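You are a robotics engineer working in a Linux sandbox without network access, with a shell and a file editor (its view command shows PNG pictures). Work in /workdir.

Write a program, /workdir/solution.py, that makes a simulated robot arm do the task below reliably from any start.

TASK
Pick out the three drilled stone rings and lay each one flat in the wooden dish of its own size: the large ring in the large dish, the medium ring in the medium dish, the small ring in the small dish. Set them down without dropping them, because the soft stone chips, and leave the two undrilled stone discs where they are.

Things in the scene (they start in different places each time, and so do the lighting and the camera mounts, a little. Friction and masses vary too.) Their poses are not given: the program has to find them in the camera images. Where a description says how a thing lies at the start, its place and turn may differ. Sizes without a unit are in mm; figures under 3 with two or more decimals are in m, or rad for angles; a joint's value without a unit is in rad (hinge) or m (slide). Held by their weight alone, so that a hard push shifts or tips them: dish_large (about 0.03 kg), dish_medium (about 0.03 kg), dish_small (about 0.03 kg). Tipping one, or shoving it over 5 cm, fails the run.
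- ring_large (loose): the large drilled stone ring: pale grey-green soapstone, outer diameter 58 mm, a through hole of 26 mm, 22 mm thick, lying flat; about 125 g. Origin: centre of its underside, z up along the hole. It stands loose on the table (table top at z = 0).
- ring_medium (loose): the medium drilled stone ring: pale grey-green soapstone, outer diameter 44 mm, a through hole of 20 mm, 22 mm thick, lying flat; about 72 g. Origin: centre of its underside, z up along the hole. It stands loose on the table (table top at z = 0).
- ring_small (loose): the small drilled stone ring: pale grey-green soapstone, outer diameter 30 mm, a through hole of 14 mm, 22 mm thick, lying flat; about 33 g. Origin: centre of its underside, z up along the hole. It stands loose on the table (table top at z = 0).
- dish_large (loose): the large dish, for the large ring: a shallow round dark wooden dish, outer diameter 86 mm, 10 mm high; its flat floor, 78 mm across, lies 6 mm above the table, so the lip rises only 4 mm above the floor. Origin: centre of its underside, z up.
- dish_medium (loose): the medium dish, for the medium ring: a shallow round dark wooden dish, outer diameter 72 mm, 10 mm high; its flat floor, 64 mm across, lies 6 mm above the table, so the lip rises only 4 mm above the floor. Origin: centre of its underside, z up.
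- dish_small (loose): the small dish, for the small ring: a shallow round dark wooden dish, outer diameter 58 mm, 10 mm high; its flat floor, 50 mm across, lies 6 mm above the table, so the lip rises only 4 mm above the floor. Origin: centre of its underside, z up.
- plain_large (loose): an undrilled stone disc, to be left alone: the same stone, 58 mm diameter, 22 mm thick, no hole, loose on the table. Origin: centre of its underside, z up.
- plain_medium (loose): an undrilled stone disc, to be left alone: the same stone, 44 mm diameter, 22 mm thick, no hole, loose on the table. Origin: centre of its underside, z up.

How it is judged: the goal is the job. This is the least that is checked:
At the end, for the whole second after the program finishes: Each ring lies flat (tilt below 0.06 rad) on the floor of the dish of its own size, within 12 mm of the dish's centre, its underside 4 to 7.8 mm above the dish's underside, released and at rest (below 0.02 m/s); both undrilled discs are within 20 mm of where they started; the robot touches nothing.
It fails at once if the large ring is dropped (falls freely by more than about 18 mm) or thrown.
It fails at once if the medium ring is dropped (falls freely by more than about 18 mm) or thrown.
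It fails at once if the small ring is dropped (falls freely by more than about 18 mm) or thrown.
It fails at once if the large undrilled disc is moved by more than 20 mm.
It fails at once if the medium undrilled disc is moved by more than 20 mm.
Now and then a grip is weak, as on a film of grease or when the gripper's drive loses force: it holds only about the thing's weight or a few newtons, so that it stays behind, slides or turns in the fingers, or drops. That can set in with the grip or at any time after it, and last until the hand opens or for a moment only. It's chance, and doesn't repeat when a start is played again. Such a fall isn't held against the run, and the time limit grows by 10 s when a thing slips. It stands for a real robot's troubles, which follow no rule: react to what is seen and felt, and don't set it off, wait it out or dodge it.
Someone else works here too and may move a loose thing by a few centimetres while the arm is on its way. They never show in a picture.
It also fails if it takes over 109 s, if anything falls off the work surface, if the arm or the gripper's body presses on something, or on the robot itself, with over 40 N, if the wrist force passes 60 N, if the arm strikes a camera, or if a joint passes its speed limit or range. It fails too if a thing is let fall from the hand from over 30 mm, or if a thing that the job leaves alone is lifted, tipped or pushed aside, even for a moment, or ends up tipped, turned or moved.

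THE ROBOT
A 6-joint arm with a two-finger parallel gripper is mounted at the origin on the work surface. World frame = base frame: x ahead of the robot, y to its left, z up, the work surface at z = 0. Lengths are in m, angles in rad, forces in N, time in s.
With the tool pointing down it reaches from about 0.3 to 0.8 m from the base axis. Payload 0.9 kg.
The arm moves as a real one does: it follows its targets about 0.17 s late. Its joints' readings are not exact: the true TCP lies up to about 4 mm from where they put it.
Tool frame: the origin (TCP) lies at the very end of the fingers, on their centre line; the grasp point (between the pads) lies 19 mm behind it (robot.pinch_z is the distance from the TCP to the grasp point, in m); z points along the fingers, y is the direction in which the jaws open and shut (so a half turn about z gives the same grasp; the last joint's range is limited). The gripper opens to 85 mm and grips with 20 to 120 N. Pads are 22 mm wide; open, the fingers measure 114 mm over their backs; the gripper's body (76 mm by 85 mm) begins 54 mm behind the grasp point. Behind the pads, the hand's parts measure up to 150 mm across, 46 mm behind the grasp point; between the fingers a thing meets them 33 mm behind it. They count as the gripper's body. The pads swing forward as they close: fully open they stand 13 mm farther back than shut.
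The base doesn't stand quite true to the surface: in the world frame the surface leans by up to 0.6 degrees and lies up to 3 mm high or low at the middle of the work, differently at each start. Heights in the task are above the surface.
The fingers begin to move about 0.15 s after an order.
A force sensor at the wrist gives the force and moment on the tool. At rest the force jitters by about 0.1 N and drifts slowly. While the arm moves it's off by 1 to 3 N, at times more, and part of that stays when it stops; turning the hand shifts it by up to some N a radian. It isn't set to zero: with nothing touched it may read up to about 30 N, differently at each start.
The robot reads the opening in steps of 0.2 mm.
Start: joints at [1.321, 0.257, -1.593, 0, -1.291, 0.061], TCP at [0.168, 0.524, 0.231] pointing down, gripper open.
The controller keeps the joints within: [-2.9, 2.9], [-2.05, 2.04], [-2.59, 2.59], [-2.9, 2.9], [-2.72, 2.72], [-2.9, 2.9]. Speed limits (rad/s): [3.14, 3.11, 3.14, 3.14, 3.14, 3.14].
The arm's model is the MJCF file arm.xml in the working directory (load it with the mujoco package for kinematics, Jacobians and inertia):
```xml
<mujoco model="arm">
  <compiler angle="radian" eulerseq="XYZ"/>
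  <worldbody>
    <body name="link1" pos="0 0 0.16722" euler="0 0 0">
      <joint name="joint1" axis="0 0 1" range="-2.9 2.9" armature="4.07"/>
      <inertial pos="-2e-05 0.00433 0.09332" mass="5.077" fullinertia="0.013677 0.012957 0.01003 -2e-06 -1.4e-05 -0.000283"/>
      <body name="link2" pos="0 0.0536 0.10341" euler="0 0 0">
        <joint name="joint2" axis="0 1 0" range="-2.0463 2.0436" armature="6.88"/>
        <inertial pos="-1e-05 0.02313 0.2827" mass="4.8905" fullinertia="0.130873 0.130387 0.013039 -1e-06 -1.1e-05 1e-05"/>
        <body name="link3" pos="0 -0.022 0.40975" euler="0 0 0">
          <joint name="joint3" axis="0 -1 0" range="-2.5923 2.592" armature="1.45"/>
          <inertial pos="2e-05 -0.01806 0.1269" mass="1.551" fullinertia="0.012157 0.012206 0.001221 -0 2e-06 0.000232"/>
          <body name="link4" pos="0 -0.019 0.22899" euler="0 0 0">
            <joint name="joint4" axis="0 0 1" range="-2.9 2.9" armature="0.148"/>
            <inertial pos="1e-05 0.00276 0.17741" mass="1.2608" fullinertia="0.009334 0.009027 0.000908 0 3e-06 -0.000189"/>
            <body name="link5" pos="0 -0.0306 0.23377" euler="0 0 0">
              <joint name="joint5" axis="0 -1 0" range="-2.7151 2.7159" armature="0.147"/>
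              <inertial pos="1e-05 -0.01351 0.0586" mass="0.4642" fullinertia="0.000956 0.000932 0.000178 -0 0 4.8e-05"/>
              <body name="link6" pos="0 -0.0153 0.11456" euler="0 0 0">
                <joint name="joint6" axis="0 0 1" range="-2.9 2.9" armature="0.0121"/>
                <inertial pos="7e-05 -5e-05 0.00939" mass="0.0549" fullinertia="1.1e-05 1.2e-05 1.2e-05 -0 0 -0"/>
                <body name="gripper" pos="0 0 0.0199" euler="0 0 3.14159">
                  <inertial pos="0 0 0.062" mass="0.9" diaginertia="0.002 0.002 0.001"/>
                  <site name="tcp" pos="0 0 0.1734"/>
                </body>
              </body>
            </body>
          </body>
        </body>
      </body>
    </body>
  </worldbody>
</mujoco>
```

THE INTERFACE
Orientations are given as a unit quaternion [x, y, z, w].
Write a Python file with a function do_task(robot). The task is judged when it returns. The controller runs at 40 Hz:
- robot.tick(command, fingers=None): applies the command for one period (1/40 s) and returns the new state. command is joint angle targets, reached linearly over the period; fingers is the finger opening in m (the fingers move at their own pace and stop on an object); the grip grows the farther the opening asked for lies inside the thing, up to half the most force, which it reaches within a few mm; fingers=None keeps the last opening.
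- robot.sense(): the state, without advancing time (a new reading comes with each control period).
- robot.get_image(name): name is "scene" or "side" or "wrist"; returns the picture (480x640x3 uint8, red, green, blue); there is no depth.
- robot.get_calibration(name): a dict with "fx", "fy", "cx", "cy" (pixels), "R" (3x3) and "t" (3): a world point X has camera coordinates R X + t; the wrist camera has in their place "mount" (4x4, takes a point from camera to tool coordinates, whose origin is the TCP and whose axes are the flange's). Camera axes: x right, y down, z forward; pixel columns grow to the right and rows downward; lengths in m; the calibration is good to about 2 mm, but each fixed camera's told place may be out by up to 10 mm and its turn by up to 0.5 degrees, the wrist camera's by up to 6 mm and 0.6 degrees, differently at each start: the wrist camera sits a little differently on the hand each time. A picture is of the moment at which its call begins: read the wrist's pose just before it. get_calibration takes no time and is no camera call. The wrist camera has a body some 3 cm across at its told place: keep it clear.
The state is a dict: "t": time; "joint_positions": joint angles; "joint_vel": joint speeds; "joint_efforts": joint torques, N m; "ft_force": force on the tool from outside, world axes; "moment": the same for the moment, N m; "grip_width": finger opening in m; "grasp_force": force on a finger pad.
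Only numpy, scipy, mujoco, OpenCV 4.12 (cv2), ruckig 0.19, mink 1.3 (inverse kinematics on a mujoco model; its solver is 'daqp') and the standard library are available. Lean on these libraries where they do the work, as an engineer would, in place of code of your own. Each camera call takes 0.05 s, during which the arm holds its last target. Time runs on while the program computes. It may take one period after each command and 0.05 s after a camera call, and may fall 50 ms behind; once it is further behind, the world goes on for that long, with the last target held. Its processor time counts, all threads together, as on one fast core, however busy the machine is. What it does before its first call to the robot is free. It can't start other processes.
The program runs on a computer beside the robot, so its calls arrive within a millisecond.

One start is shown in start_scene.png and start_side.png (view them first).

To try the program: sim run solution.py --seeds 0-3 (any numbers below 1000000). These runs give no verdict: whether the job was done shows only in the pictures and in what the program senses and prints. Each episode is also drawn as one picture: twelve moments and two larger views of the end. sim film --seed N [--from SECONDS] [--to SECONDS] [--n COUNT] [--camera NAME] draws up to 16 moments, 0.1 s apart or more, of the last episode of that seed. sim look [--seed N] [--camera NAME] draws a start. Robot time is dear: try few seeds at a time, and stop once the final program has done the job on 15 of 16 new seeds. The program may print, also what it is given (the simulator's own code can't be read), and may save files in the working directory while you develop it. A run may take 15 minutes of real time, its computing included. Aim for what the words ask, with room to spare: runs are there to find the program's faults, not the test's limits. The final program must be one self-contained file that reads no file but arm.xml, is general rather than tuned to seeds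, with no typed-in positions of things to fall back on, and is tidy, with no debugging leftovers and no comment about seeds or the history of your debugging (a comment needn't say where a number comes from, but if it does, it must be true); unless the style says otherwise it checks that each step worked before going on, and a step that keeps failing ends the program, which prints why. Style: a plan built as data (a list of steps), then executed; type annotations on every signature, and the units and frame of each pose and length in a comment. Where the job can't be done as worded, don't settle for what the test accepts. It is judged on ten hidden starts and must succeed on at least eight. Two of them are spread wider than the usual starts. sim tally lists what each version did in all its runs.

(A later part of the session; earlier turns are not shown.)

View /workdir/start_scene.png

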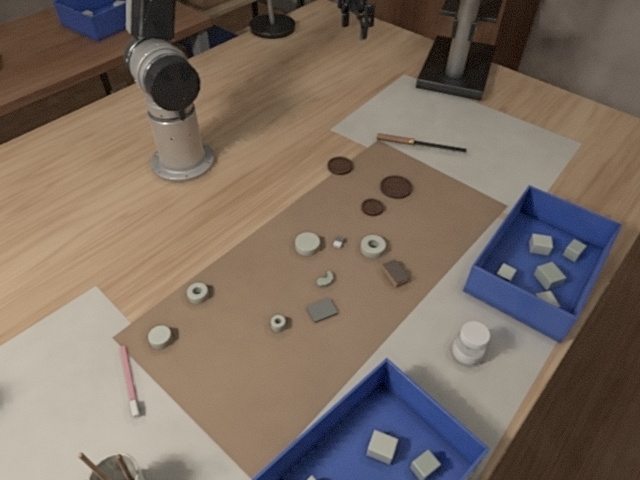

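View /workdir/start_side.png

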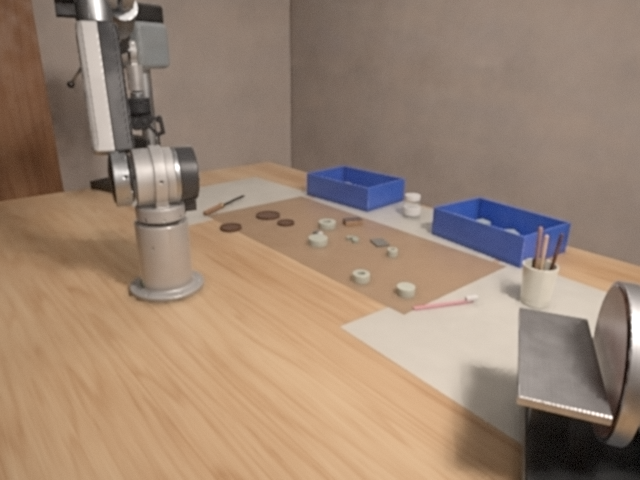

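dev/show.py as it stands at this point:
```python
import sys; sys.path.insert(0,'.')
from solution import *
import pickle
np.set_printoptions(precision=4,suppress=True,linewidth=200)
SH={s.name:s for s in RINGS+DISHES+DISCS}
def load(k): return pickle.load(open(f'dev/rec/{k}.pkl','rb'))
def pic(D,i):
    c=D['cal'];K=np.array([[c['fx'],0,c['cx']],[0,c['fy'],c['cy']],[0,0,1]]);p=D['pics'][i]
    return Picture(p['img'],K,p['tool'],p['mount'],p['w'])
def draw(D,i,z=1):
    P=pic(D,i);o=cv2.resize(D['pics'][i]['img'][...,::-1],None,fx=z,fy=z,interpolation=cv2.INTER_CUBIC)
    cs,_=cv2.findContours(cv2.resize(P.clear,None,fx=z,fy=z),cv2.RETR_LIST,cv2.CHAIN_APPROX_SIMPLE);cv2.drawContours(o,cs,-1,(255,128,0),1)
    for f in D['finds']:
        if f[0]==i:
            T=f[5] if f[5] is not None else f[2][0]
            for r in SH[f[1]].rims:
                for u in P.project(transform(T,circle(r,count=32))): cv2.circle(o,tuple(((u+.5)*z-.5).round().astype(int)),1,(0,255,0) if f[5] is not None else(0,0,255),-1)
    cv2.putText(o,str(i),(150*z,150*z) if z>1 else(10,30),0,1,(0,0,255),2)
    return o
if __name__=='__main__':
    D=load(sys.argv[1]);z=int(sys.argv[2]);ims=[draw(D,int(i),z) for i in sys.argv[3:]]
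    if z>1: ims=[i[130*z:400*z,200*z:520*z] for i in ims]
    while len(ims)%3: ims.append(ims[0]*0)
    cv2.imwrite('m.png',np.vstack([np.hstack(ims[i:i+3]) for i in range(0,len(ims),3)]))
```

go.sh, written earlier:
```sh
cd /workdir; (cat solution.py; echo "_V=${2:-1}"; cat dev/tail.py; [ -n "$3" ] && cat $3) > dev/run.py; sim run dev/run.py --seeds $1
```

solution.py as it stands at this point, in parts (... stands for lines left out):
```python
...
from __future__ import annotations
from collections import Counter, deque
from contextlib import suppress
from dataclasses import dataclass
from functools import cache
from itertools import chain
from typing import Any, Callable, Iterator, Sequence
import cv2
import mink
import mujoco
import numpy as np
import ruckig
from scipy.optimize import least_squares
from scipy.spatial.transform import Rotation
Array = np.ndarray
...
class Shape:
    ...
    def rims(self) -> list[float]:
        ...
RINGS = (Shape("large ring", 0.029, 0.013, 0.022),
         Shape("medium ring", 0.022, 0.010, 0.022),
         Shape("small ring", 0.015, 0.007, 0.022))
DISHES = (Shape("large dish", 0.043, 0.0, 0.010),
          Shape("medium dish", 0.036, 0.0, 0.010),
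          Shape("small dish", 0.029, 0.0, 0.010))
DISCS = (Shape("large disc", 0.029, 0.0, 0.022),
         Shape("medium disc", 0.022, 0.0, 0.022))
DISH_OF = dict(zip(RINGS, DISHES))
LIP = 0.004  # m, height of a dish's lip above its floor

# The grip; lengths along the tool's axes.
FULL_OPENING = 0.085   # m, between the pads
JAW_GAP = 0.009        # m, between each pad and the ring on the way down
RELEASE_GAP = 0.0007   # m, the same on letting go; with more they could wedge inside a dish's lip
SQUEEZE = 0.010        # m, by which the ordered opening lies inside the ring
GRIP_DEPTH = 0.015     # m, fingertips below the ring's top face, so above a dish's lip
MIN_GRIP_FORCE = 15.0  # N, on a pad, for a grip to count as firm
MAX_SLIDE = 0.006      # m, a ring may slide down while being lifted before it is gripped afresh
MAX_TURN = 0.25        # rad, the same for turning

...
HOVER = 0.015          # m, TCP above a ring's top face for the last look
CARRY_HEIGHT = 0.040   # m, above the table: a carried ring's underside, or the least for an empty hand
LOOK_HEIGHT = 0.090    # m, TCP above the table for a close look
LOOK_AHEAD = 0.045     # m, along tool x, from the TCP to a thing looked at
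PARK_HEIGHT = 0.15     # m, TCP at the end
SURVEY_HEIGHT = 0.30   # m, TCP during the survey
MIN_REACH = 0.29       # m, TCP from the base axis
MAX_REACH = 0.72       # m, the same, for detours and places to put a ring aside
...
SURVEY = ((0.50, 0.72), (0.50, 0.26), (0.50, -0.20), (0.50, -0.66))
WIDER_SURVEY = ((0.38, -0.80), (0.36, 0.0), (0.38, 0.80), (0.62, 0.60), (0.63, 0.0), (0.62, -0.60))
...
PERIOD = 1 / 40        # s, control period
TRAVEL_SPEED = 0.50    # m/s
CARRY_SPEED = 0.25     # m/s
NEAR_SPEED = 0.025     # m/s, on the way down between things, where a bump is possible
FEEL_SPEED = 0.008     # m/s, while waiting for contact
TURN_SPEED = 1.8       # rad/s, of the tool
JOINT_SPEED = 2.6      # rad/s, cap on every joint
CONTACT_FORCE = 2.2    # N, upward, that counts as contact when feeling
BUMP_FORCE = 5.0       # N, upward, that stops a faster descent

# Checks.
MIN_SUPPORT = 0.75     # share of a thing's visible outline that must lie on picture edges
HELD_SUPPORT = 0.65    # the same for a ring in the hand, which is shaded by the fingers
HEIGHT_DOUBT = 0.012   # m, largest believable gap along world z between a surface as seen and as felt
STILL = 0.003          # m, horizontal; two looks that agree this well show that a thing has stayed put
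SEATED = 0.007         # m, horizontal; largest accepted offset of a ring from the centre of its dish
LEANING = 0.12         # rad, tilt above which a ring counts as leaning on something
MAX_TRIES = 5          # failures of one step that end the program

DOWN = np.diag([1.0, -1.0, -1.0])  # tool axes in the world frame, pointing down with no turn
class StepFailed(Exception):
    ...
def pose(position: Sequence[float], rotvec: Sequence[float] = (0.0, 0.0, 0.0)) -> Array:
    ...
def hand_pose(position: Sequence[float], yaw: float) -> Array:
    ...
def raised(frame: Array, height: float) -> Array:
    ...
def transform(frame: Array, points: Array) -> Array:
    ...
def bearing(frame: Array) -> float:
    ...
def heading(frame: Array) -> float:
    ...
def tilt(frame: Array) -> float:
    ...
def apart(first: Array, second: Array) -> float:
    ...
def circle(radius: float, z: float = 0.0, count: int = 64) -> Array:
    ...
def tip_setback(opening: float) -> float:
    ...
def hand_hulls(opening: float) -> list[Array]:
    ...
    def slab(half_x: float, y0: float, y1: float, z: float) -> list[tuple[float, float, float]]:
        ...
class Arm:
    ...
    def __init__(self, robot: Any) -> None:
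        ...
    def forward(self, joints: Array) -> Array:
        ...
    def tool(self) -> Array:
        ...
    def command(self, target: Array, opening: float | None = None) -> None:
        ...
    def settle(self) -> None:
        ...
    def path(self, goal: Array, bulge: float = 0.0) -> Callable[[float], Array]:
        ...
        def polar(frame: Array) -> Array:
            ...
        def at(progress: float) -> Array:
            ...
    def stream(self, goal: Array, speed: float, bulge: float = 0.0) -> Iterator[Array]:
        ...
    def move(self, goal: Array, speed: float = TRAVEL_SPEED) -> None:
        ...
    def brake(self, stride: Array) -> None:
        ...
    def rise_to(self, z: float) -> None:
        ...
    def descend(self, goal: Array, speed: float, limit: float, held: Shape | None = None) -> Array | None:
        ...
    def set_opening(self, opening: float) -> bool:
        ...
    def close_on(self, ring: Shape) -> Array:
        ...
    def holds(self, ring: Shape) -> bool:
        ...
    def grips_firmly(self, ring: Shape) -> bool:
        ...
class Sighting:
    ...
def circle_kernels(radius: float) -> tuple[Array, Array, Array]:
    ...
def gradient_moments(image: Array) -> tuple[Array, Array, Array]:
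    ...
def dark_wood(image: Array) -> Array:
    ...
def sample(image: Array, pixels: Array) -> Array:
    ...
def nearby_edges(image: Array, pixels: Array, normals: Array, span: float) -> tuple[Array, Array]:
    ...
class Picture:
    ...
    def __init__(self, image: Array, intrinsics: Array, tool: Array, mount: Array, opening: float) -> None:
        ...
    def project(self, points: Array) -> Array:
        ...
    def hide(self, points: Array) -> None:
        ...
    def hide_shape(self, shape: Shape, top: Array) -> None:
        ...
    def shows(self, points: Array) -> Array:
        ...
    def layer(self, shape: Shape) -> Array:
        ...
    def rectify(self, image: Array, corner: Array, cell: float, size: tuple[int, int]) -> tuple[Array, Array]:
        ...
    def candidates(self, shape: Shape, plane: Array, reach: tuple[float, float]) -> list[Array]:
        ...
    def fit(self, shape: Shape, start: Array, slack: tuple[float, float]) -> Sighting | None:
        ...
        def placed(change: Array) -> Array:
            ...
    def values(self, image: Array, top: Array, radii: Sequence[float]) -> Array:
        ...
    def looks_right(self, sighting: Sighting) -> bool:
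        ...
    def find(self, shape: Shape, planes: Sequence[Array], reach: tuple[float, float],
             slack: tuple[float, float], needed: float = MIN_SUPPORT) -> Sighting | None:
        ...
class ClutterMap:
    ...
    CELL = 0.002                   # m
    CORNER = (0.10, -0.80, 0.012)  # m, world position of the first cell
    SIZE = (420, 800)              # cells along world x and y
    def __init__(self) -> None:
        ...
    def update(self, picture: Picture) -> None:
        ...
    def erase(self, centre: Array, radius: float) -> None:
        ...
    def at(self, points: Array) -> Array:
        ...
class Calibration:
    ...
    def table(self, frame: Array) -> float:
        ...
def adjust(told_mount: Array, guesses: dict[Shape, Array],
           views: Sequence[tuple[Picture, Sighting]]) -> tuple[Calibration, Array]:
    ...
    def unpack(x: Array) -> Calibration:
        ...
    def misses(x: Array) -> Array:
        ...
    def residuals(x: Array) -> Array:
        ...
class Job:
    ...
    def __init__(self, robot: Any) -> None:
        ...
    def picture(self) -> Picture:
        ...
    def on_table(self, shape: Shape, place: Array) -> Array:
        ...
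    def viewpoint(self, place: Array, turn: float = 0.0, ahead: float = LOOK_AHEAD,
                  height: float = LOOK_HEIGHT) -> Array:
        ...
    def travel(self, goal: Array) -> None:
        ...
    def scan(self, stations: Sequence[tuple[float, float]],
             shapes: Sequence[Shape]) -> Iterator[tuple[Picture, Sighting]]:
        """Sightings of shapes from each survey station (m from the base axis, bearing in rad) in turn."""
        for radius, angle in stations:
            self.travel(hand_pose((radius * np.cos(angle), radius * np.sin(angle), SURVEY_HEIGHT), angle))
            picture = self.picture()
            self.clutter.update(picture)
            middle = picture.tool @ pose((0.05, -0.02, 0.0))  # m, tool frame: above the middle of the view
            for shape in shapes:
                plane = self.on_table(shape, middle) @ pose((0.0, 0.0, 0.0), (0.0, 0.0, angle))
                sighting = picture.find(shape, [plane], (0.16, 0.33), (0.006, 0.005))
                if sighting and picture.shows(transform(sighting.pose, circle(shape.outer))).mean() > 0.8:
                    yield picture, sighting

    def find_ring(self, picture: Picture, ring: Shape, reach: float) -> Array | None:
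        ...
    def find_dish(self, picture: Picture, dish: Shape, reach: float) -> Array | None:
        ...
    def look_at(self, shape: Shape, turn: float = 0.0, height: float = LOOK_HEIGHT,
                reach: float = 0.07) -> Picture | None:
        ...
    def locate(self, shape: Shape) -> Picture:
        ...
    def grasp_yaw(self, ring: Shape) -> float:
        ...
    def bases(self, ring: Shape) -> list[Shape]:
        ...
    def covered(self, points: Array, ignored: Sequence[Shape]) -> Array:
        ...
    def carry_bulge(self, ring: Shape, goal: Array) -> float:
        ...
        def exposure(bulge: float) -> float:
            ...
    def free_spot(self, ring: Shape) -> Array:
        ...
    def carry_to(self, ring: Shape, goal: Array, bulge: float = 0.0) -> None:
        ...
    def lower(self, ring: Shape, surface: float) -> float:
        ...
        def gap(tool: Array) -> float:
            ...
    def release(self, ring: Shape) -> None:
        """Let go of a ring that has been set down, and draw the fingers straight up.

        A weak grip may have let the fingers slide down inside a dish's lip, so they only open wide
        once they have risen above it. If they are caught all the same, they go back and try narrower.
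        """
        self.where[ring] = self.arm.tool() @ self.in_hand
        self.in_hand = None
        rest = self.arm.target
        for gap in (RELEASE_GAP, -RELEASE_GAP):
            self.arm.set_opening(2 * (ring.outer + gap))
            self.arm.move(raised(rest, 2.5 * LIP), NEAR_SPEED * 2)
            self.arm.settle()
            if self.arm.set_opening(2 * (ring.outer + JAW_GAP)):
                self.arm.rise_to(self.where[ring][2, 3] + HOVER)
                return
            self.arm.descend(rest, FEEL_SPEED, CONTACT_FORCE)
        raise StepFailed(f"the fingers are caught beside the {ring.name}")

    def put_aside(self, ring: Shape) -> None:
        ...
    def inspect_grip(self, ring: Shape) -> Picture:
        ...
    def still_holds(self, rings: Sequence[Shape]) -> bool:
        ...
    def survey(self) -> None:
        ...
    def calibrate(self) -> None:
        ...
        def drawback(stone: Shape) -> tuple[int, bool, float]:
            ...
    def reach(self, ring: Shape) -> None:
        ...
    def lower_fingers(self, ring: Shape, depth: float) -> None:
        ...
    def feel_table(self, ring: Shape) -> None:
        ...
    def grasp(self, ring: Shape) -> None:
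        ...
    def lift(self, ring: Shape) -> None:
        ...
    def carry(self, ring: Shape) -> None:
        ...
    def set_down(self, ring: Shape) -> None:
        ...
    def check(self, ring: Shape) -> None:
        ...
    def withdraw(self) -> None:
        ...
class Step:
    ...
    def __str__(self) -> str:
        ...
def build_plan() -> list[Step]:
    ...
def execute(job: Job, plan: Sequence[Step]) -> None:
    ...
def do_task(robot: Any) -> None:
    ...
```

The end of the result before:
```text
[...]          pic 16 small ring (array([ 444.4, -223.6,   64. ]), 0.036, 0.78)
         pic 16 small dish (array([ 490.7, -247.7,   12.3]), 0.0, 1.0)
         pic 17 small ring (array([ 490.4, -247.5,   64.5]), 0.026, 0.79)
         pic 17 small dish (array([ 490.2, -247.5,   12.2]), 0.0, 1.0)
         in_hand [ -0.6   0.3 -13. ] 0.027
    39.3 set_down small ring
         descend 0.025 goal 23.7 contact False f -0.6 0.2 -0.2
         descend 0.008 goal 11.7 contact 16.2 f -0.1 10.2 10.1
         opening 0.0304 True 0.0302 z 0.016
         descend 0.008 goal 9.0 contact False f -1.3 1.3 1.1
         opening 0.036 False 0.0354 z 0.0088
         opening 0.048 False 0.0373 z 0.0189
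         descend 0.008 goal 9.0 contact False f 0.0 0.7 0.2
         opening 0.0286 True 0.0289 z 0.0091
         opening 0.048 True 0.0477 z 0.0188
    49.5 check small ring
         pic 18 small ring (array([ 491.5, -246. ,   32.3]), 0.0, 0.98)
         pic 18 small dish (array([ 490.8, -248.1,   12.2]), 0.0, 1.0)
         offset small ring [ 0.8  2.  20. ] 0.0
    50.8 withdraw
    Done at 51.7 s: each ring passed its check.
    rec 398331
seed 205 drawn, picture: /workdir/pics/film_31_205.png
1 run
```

```bash
cd /workdir; sed -i 's/RELEASE_GAP = 0.0007 /RELEASE_GAP = 0.0014 /; s/for gap in (RELEASE_GAP, -RELEASE_GAP):/for gap in (RELEASE_GAP, RELEASE_GAP \/ 3):  # m/' solution.py; cat > dev/inj5.py <<'E'
_rel=Job.release
def release(self,ring):
    n=len(_LOG['ticks']); _rel(self,ring)
    print('  release',ring.name,[(round(self.arm.forward(s['joint_positions'])[2,3]*1000),round(s['grip_width']*1000,1),round(s['grasp_force'],1)) for q,f,s in _LOG['ticks'][n::4]])
Job.release=release
E
bash dev/go.sh 103 0 dev/inj5.py
```

```text
seed 103: ran (66.53 s, 1.25 s of it while the program computed)
  peaks (forces smoothed over 0.04 s; joint_speed as a share of its limit): {'wrist_N': 13.44, 'joint_speed': 0.61}; upsets: ['ring_large was moved 18 mm at 7.7 s']
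  printed:
         mount [ 1.6682 -0.8548 -0.1121] plane [-0.0027  0.0008 -0.0006] n 24 miss med/max 0.0003 0.2873
      release large ring [(10, 55.1, 64.7), (10, 55.1, 64.7), (9, 60.8, 0.0), (9, 60.8, 0.0), (9, 60.8, 0.0), (10, 60.8, 0.0), (13, 60.8, 0.0), (16, 60.8, 0.0), (18, 60.8, 0.0), (19, 60.8, 0.0), (19, 60.8, 0.0), (20, 66.7, 0.0), (20, 76.0, 0.0), (20, 76.0, 0.0), (21, 76.0, 0.0), (26, 76.0, 0.0), (34, 76.0, 0.0)]
         offset large ring [ 0.9  0.2 18.9] 0.001
      release medium ring [(15, 40.9, 65.0), (15, 40.9, 65.0), (14, 46.6, 0.0), (14, 46.8, 0.0), (14, 46.8, 0.0), (14, 46.8, 0.0), (17, 46.8, 0.0), (21, 46.8, 0.0), (23, 46.8, 0.0), (24, 46.8, 0.0), (24, 46.8, 0.0), (24, 52.8, 0.0), (25, 62.0, 0.0), (25, 62.0, 0.0), (26, 62.0, 0.0), (31, 62.0, 0.0), (38, 62.0, 0.0)]
         offset medium ring [ 1.1  0.3 19.4] 0.001
      release small ring [(12, 27.4, 60.4), (12, 27.4, 60.4), (12, 32.7, 0.0), (12, 32.7, 0.0), (12, 32.7, 0.0), (12, 32.7, 0.0), (16, 32.7, 0.0), (19, 32.7, 0.0), (21, 32.7, 0.0), (21, 32.7, 0.0), (22, 32.7, 0.0), (22, 42.4, 0.0), (22, 47.9, 0.0), (22, 47.9, 0.0), (25, 47.9, 0.0), (30, 47.9, 0.0), (37, 47.9, 0.0)]
         offset small ring [ 1.   0.2 18.2] 0.0
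         offset medium ring [ 1.1  0.3 19.3] 0.001
         offset large ring [ 0.9  0.2 19. ] 0.001
    Done at 65.2 s: each ring passed its check.
    rec 385683
seed 103 drawn, picture: /workdir/pics/film_32_103.png
1 run
```

```bash
cd /workdir; python - <<'E'
import sys; sys.path.insert(0,'dev')
from show import *
D=load(385683)
for f in D['finds']:
  if f[0]<7 and f[5] is not None: print(f[0],f[1],f[5][:3,3],round(f[6],2))
E
python dev/show.py 385683 1 1 2 3
```

View /workdir/m.png

```text
0 medium ring [0.497  0.0532 0.0209] 0.99
0 large dish [ 0.3454  0.343  -0.0013] 1.0
0 medium dish [0.537  0.3264 0.0088] 1.0
0 small dish [ 0.364   0.2132 -0.0036] 0.88
1 medium ring [0.4935 0.0532 0.0186] 0.99
1 small ring [0.4962 0.0551 0.0174] 0.75
1 large dish [ 0.3366  0.3496 -0.0077] 0.94
1 medium dish [0.5331 0.329  0.0026] 0.98
1 small dish [ 0.3574  0.2191 -0.0046] 0.94
1 medium disc [ 0.4508 -0.0132  0.0219] 1.0
2 large ring [ 0.5502 -0.3537  0.0218] 0.97
2 medium ring [0.4904 0.0559 0.0162] 1.0
2 small ring [ 0.5529 -0.2251  0.0188] 1.0
2 large disc [ 0.4449 -0.3712  0.0256] 0.98
2 medium disc [ 0.4476 -0.0125  0.0189] 1.0
3 large ring [ 0.548  -0.3515  0.0203] 0.96
3 small ring [ 0.5511 -0.222   0.0186] 0.98
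3 large disc [ 0.4419 -0.3714  0.0233] 1.0
3 medium disc [ 0.4455 -0.0115  0.0198] 1.0
4 large disc [ 0.4454 -0.3676  0.0216] 0.98
5 large ring [ 0.5498 -0.3684  0.0206] 0.98
5 large disc [ 0.4434 -0.3706  0.0207] 1.0
6 large ring [ 0.5524 -0.3715  0.0204] 0.99
6 large disc [ 0.4461 -0.3733  0.0221] 1.0
```

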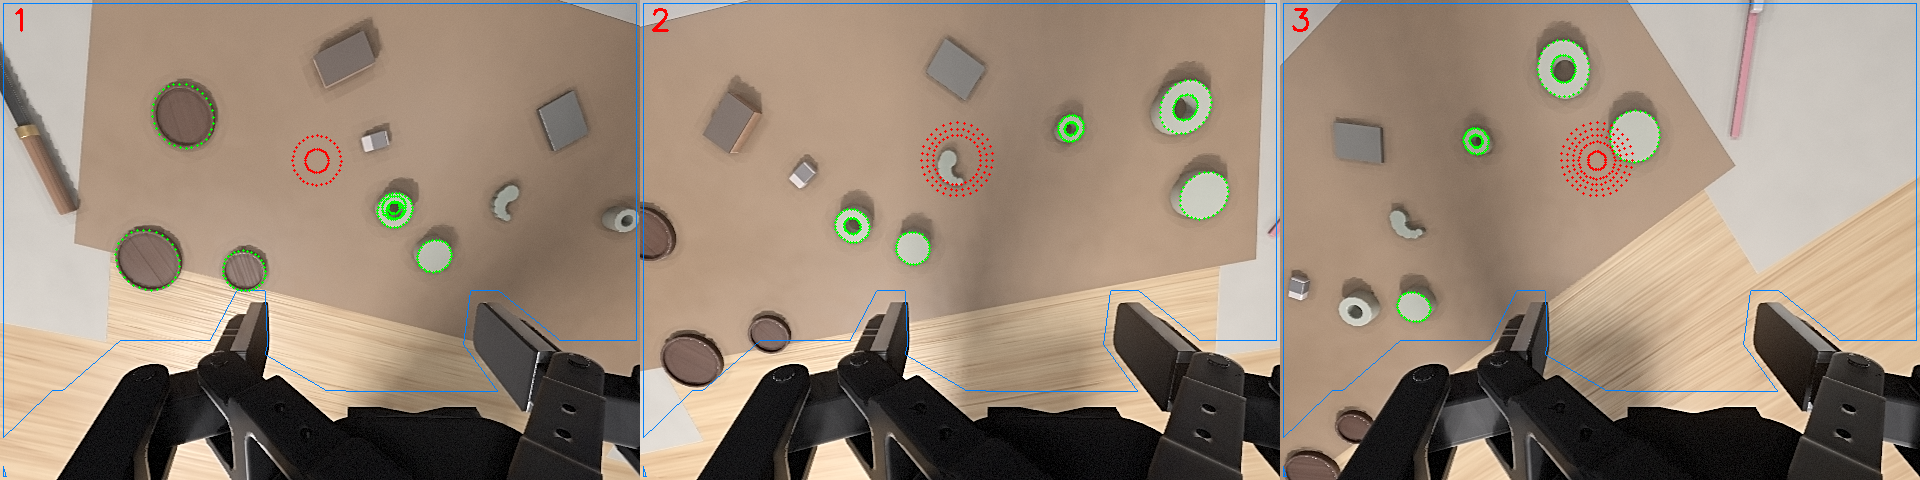

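```bash
cd /workdir; python - <<'E'
exec(open('dev/ed.py').read())
rep('''                sighting = picture.find(shape, [plane], (0.16, 0.33), (0.006, 0.005))''','''                needed = MIN_SUPPORT if shape in DISHES else FAR_SUPPORT
                sighting = picture.find(shape, [plane], (0.16, 0.33), (0.006, 0.005), needed)''')
rep("HEIGHT_DOUBT = 0.012","FAR_SUPPORT = 0.85     # the same for a stone in the survey, where sizes are easier to mix up\nHEIGHT_DOUBT = 0.012")
save()
E
awk 'length>120{print FILENAME":"FNR}' solution.py; md5sum solution.py; sim run solution.py --seeds 300-303 | grep -v drawn; sim run solution.py --seeds 304-307 | grep -v drawn
```

```text
c9d7907aa494bb434039884fbbd41580  solution.py
seed 300: ran (63.66 s, 1.31 s of it while the program computed)
  peaks (forces smoothed over 0.04 s; joint_speed as a share of its limit): {'wrist_N': 16.7, 'joint_speed': 0.65}; upsets: ['ring_large was moved 15 mm at 12.9 s']
  printed:
    Done at 62.4 s: each ring passed its check.
seed 301: ran (80.26 s, 1.36 s of it while the program computed)
  peaks (forces smoothed over 0.04 s; joint_speed as a share of its limit): {'wrist_N': 18.01, 'joint_speed': 0.71}; upsets: ['ring_large was moved 23 mm at 8.3 s']
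  printed:
    60.7 s, carry small ring: the small ring is not seen lying in the fingers
    Done at 79.0 s: each ring passed its check.
seed 302: ran (64.96 s, 1.31 s of it while the program computed)
  peaks (forces smoothed over 0.04 s; joint_speed as a share of its limit): {'wrist_N': 12.29, 'joint_speed': 0.7}; upsets: ['ring_large was moved 35 mm at 12.6 s']
  printed:
    Done at 63.7 s: each ring passed its check.
seed 303: ran (78.07 s, 1.37 s of it while the program computed)
  peaks (forces smoothed over 0.04 s; joint_speed as a share of its limit): {'wrist_N': 18.53, 'joint_speed': 0.56}
  printed:
    24.4 s, lift large ring: the grip on the large ring went weak
    Done at 76.8 s: each ring passed its check.
4 run
seed 304: ran (67.88 s, 1.27 s of it while the program computed)
  peaks (forces smoothed over 0.04 s; joint_speed as a share of its limit): {'wrist_N': 13.6, 'joint_speed': 0.57}
  printed:
    Done at 66.6 s: each ring passed its check.
seed 305: ran (67.68 s, 1.18 s of it while the program computed)
  peaks (forces smoothed over 0.04 s; joint_speed as a share of its limit): {'wrist_N': 12.05, 'joint_speed': 0.57}; upsets: ['ring_large was moved 32 mm at 12.8 s']
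  printed:
    Done at 66.4 s: each ring passed its check.
seed 306: ran (68.16 s, 1.36 s of it while the program computed)
  peaks (forces smoothed over 0.04 s; joint_speed as a share of its limit): {'wrist_N': 17.11, 'joint_speed': 0.57}; upsets: ['ring_large was moved 31 mm at 13.1 s']
  printed:
    Done at 66.9 s: each ring passed its check.
seed 307: ran (77.16 s, 1.28 s of it while the program computed)
  peaks (forces smoothed over 0.04 s; joint_speed as a share of its limit): {'wrist_N': 12.51, 'joint_speed': 0.67}
  printed:
    41.1 s, lift medium ring: the grip on the medium ring went weak
    Done at 75.9 s: each ring passed its check.
4 run
```

```bash
cd /workdir; sim run solution.py --seeds 308-311 | grep -v drawn; sim run solution.py --seeds 312-315 | grep -v drawn; sim film --seed 301 --from 53 --to 61 --n 12 --camera wrist
```

```text
seed 308: ran (73.79 s, 1.29 s of it while the program computed)
  peaks (forces smoothed over 0.04 s; joint_speed as a share of its limit): {'wrist_N': 16.02, 'joint_speed': 0.61}; upsets: ['ring_large was moved 21 mm at 7.7 s']
  printed:
    38.8 s, lift medium ring: the grip on the medium ring went weak
    Done at 72.5 s: each ring passed its check.
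seed 309: ran (71.16 s, 1.21 s of it while the program computed)
  peaks (forces smoothed over 0.04 s; joint_speed as a share of its limit): {'wrist_N': 13.45, 'joint_speed': 0.67}
  printed:
    37.6 s, lift medium ring: the grip on the medium ring went weak
    Done at 69.9 s: each ring passed its check.
seed 310: ran (65.63 s, 1.23 s of it while the program computed)
  peaks (forces smoothed over 0.04 s; joint_speed as a share of its limit): {'wrist_N': 15.51, 'joint_speed': 0.62}
  printed:
    Done at 64.3 s: each ring passed its check.
seed 311: ran (67.89 s, 1.27 s of it while the program computed)
  peaks (forces smoothed over 0.04 s; joint_speed as a share of its limit): {'wrist_N': 19.79, 'joint_speed': 0.61}
  printed:
    Done at 66.6 s: each ring passed its check.
4 run
seed 312: ran (78.02 s, 1.29 s of it while the program computed)
  peaks (forces smoothed over 0.04 s; joint_speed as a share of its limit): {'wrist_N': 18.82, 'joint_speed': 0.57}; upsets: ['ring_large was moved 31 mm at 13.1 s']
  printed:
    58.4 s, lift small ring: the grip on the small ring went weak
    Done at 76.7 s: each ring passed its check.
seed 313: ran (66.42 s, 1.29 s of it while the program computed)
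  peaks (forces smoothed over 0.04 s; joint_speed as a share of its limit): {'wrist_N': 14.77, 'joint_speed': 0.7}; upsets: ['ring_large was moved 16 mm at 7.7 s']
  printed:
    Done at 65.1 s: each ring passed its check.
seed 314: ran (66.45 s, 1.3 s of it while the program computed)
  peaks (forces smoothed over 0.04 s; joint_speed as a share of its limit): {'wrist_N': 11.6, 'joint_speed': 0.56}; upsets: ['ring_large was moved 18 mm at 14.0 s']
  printed:
    Done at 65.2 s: each ring passed its check.
seed 315: ran (66.58 s, 1.23 s of it while the program computed)
  peaks (forces smoothed over 0.04 s; joint_speed as a share of its limit): {'wrist_N': 17.69, 'joint_speed': 0.57}
  printed:
    Done at 65.3 s: each ring passed its check.
4 run
picture: /workdir/pics/part_2_301.png
```

```bash
cd /workdir; python - <<'E'
import cv2,glob,numpy as np
t=[]
for s in range(300,316):
    im=cv2.imread(glob.glob(f'pics/film_*_{s}.png')[0])
    a=np.hstack([im[50:205,35:255],im[500:655,935:1155]]);a=cv2.resize(a,None,fx=1.8,fy=1.8,interpolation=cv2.INTER_CUBIC)
    w=cv2.resize(im[675:975,100:500],(372,279));a=np.hstack([a,w]);cv2.putText(a,str(s),(5,25),0,.8,(0,0,255),2);t.append(a)
for n,k in(('m.png',0),('m2.png',8)): cv2.imwrite(n,np.vstack([np.hstack(t[i:i+2]) for i in range(k,k+8,2)]))
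E
sim tally solution.py; md5sum solution.py; python - <<'E'
import ast
T=ast.parse(open('/workdir/solution.py').read())
print([f.name for f in ast.walk(T) if isinstance(f,ast.FunctionDef) and (f.returns is None or any(a.annotation is None and a.arg!='self' for a in f.args.args))])
src=open('/workdir/solution.py').read();import re
print([n for n in set(re.findall(r'^([A-Z_]+) =',src,re.M))|{f.name for f in ast.walk(T) if isinstance(f,ast.FunctionDef)} if len(re.findall(r'\b'+n+r'\b',src))<2], re.findall('seed|debug',src))
E
```

View /workdir/m.png

View /workdir/m2.png

View /workdir/pics/part_2_301.png

```text
versions 1-4: 6 runs
version 5, dev/run.py: 3 runs, on seeds 2,11-12; peak wrist force 34 N, highest fall 2 mm, largest shift of a thing to be left alone 0 mm
version 6, dev/run.py: 4 runs, on seeds 1,4,6,13; peak wrist force 28 N, highest fall 0 mm, largest shift of a thing to be left alone 0 mm
version 7, dev/run.py: 1 runs, on seeds 3; peak wrist force 15 N, highest fall 0 mm, largest shift of a thing to be left alone 0 mm
version 8, dev/run.py: 1 runs, on seeds 3; peak wrist force 15 N, highest fall 0 mm, largest shift of a thing to be left alone 0 mm
version 9, dev/run.py: 1 runs, on seeds 5; peak wrist force 1 N, highest fall 0 mm, largest shift of a thing to be left alone 0 mm
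version 10, dev/run.py: 1 runs, on seeds 5; peak wrist force 19 N, highest fall 21 mm, largest shift of a thing to be left alone 1 mm
version 11, solution.py: 4 runs, on seeds 100-103; peak wrist force 21 N, highest fall 0 mm, largest shift of a thing to be left alone 0 mm
version 12, dev/run.py: 1 runs, on seeds 103; peak wrist force 14 N, highest fall 0 mm, largest shift of a thing to be left alone 0 mm
version 13, solution.py: 8 runs, on seeds 200-207; peak wrist force 19 N, highest fall 5 mm, largest shift of a thing to be left alone 0 mm
version 14, dev/run.py: 1 runs, on seeds 205; peak wrist force 10 N, highest fall 2 mm, largest shift of a thing to be left alone 0 mm
version 15, dev/run.py: 1 runs, on seeds 103; peak wrist force 13 N, highest fall 0 mm, largest shift of a thing to be left alone 0 mm
version 16, solution.py as it stands: 16 runs, on seeds 300-315; peak wrist force 20 N, highest fall 0 mm, largest shift of a thing to be left alone 0 mm
c9d7907aa494bb434039884fbbd41580  solution.py
[]
['__str__', 'do_task'] []
```

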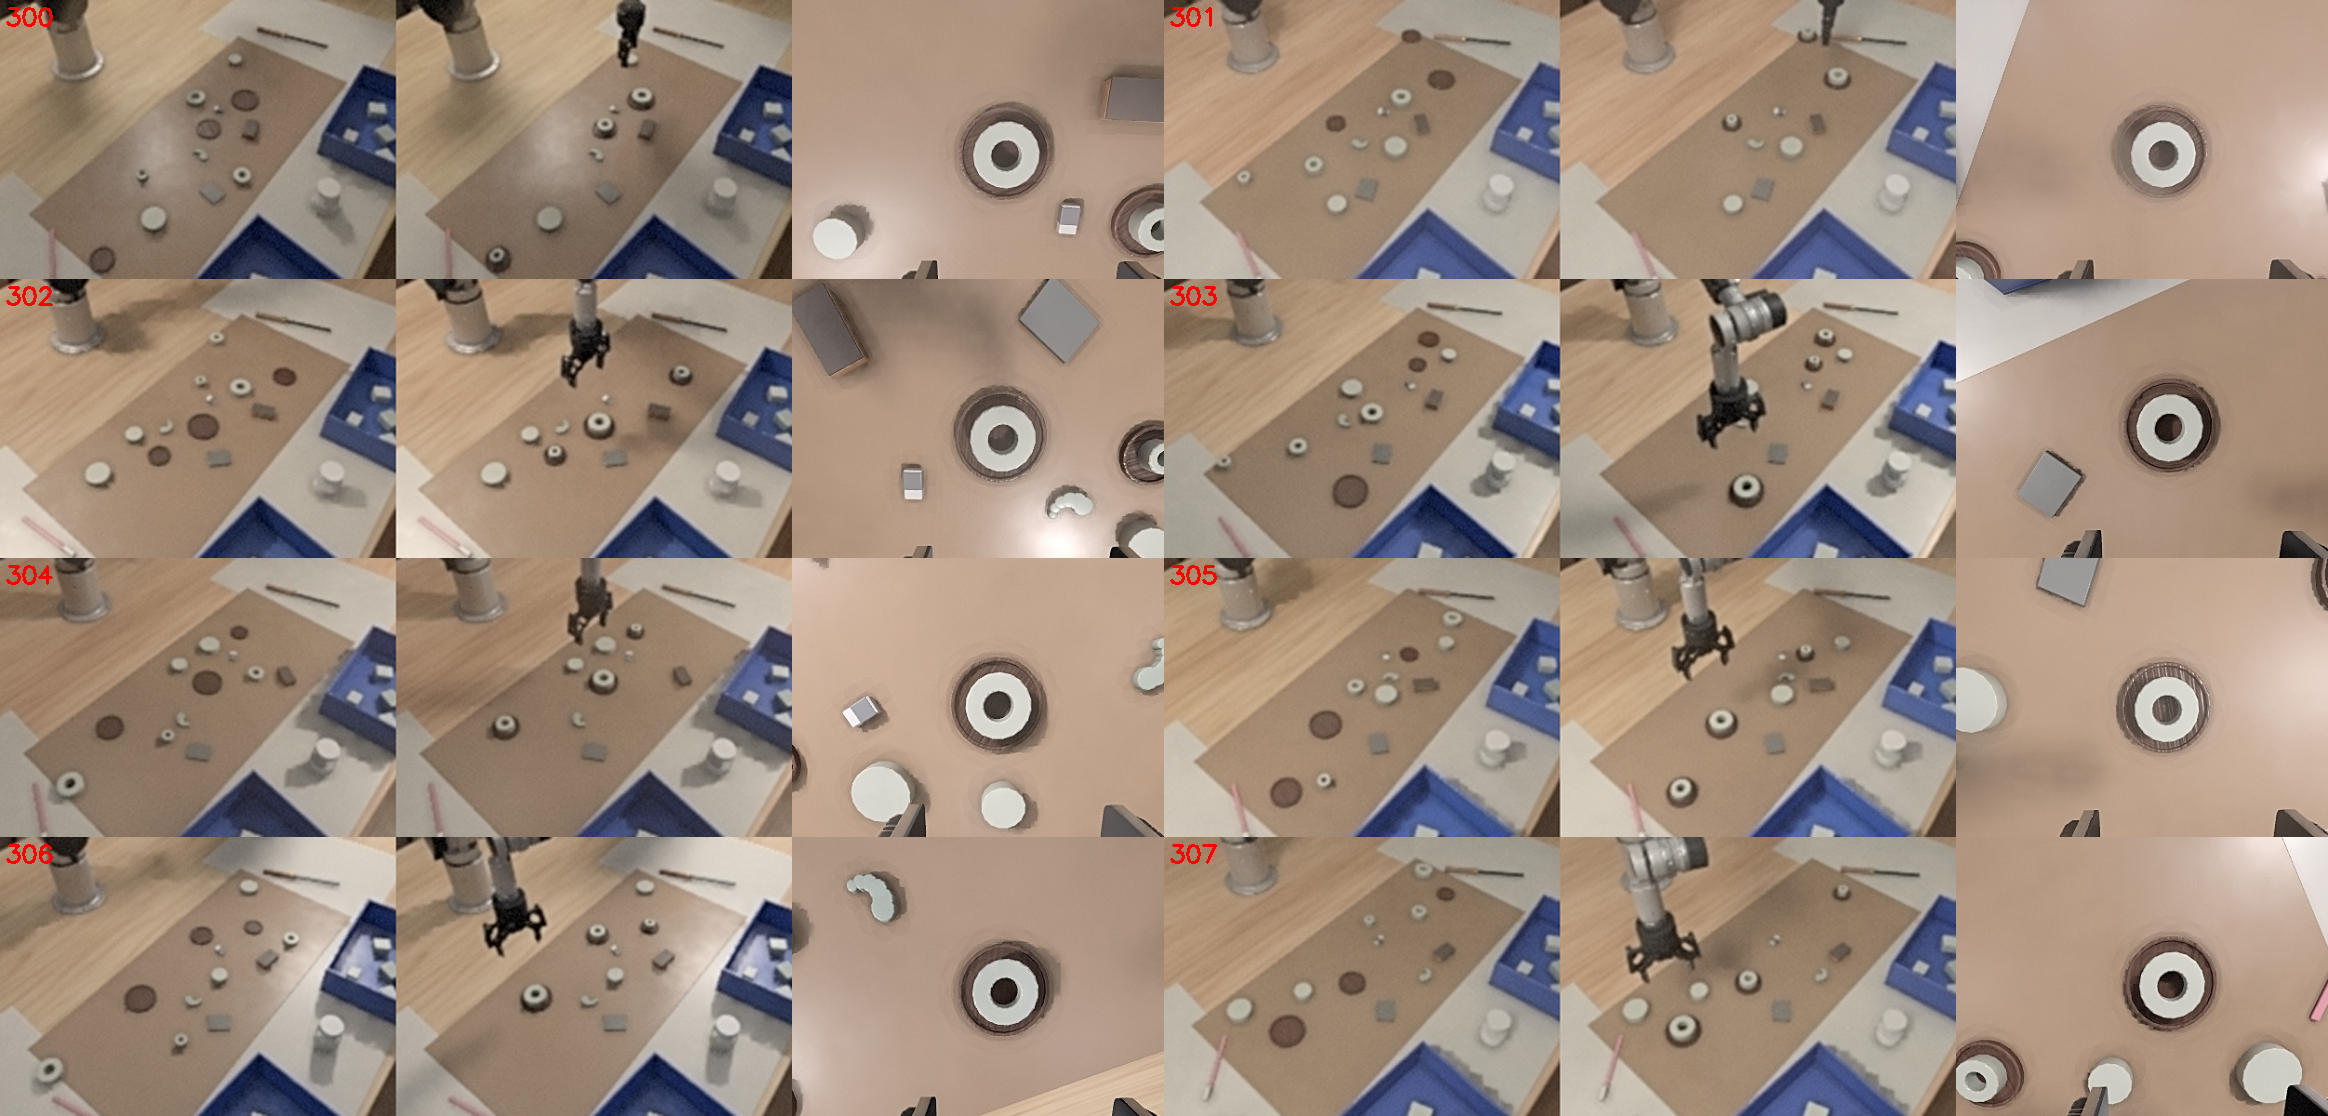

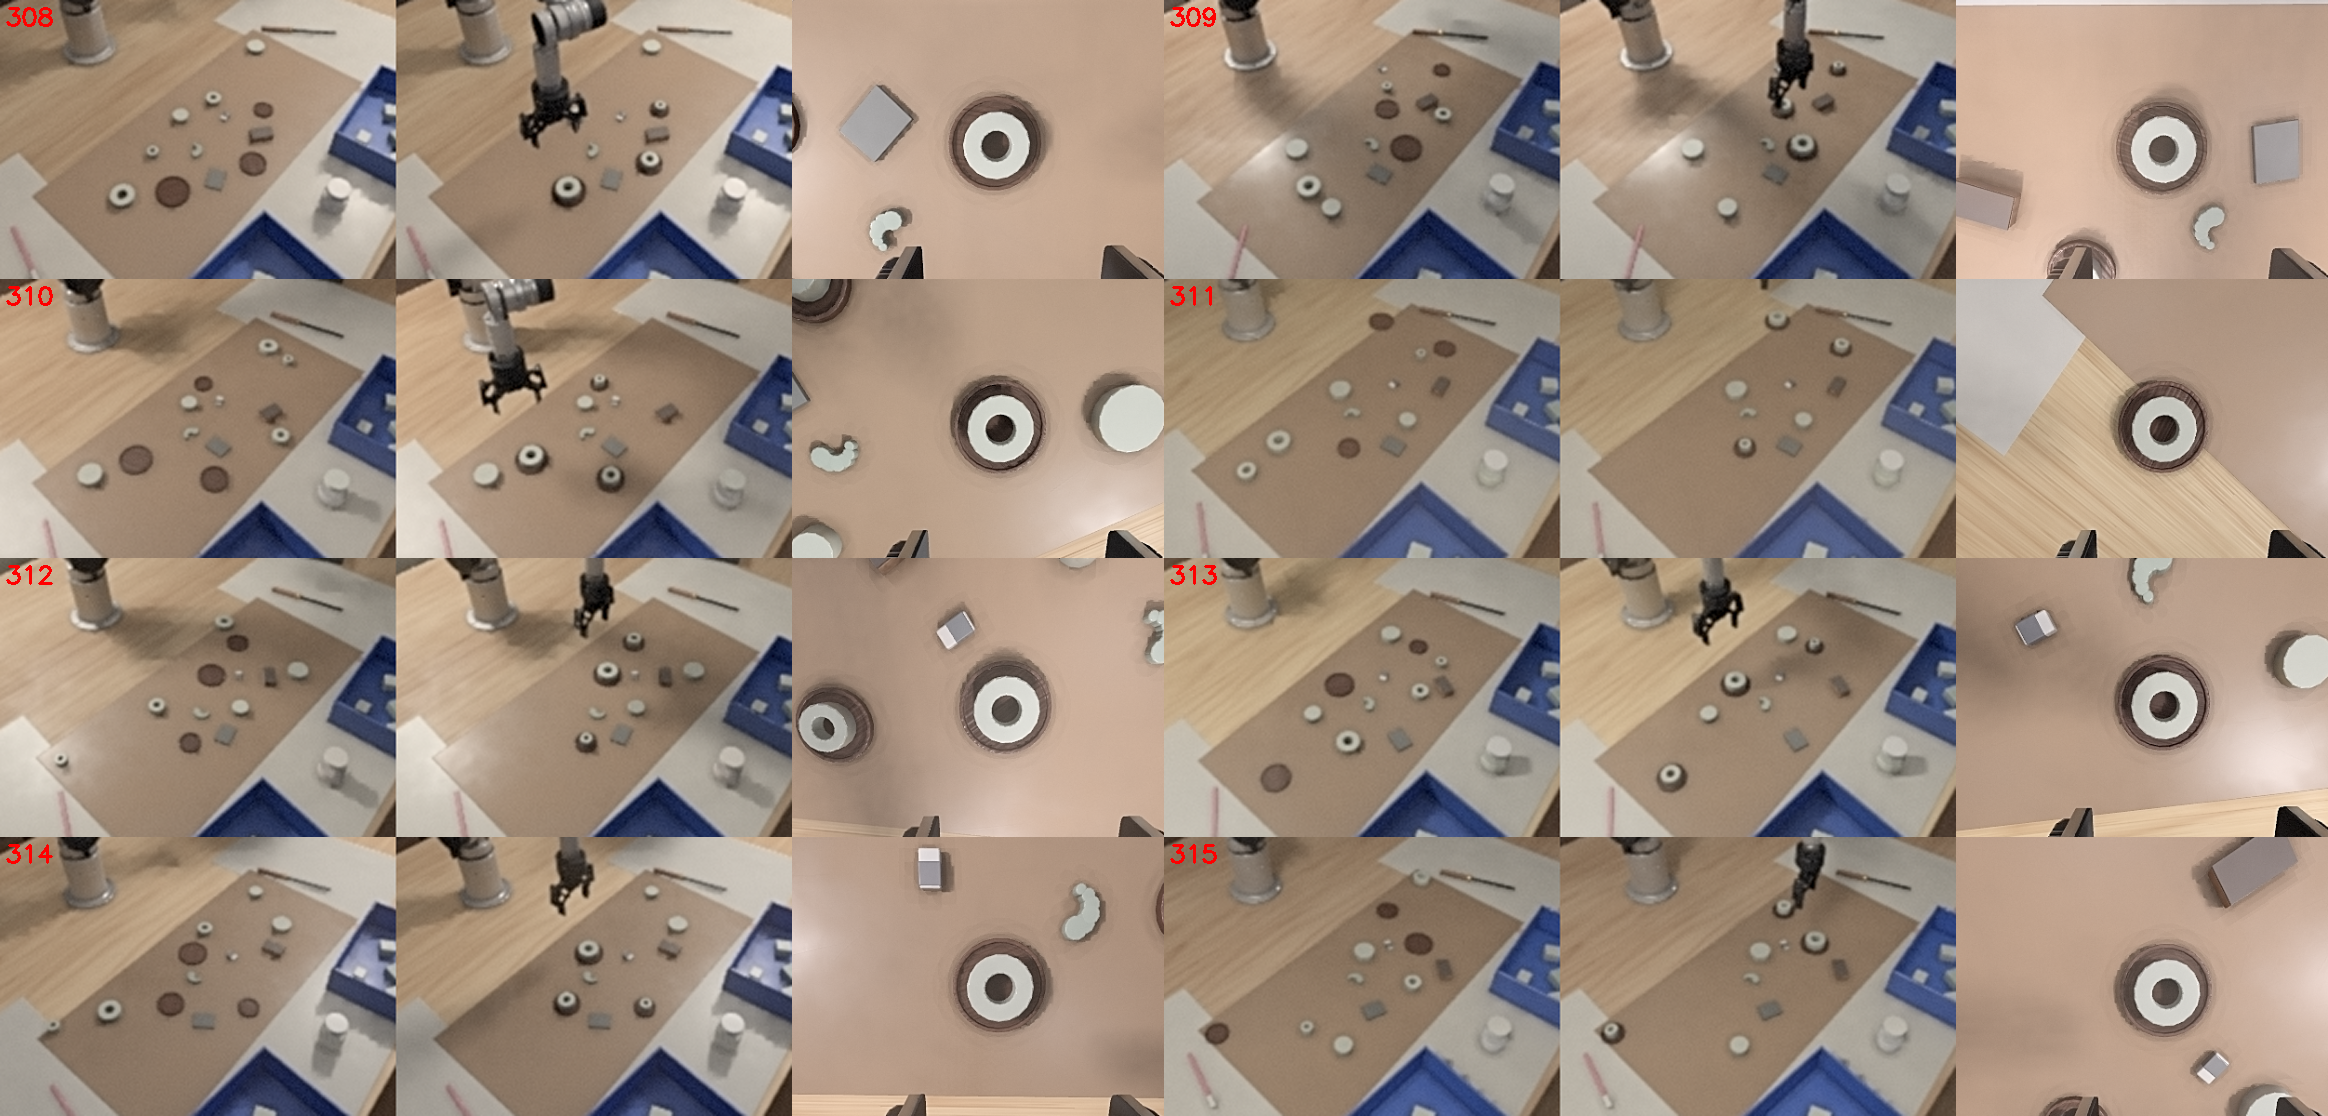

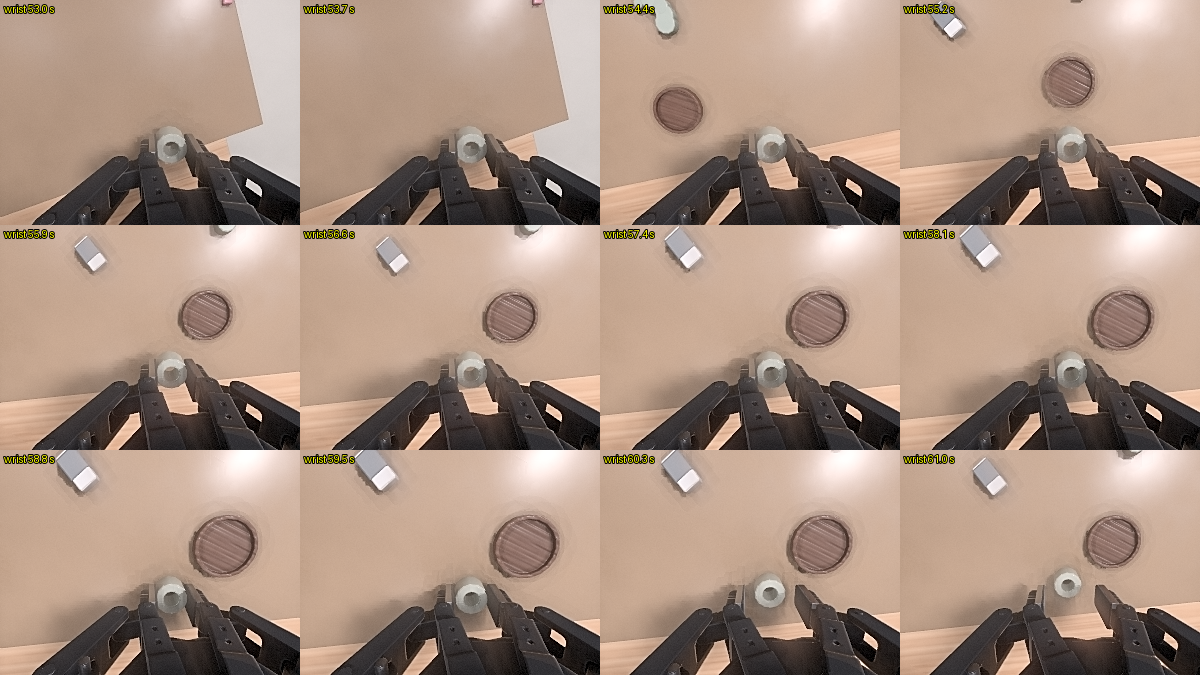

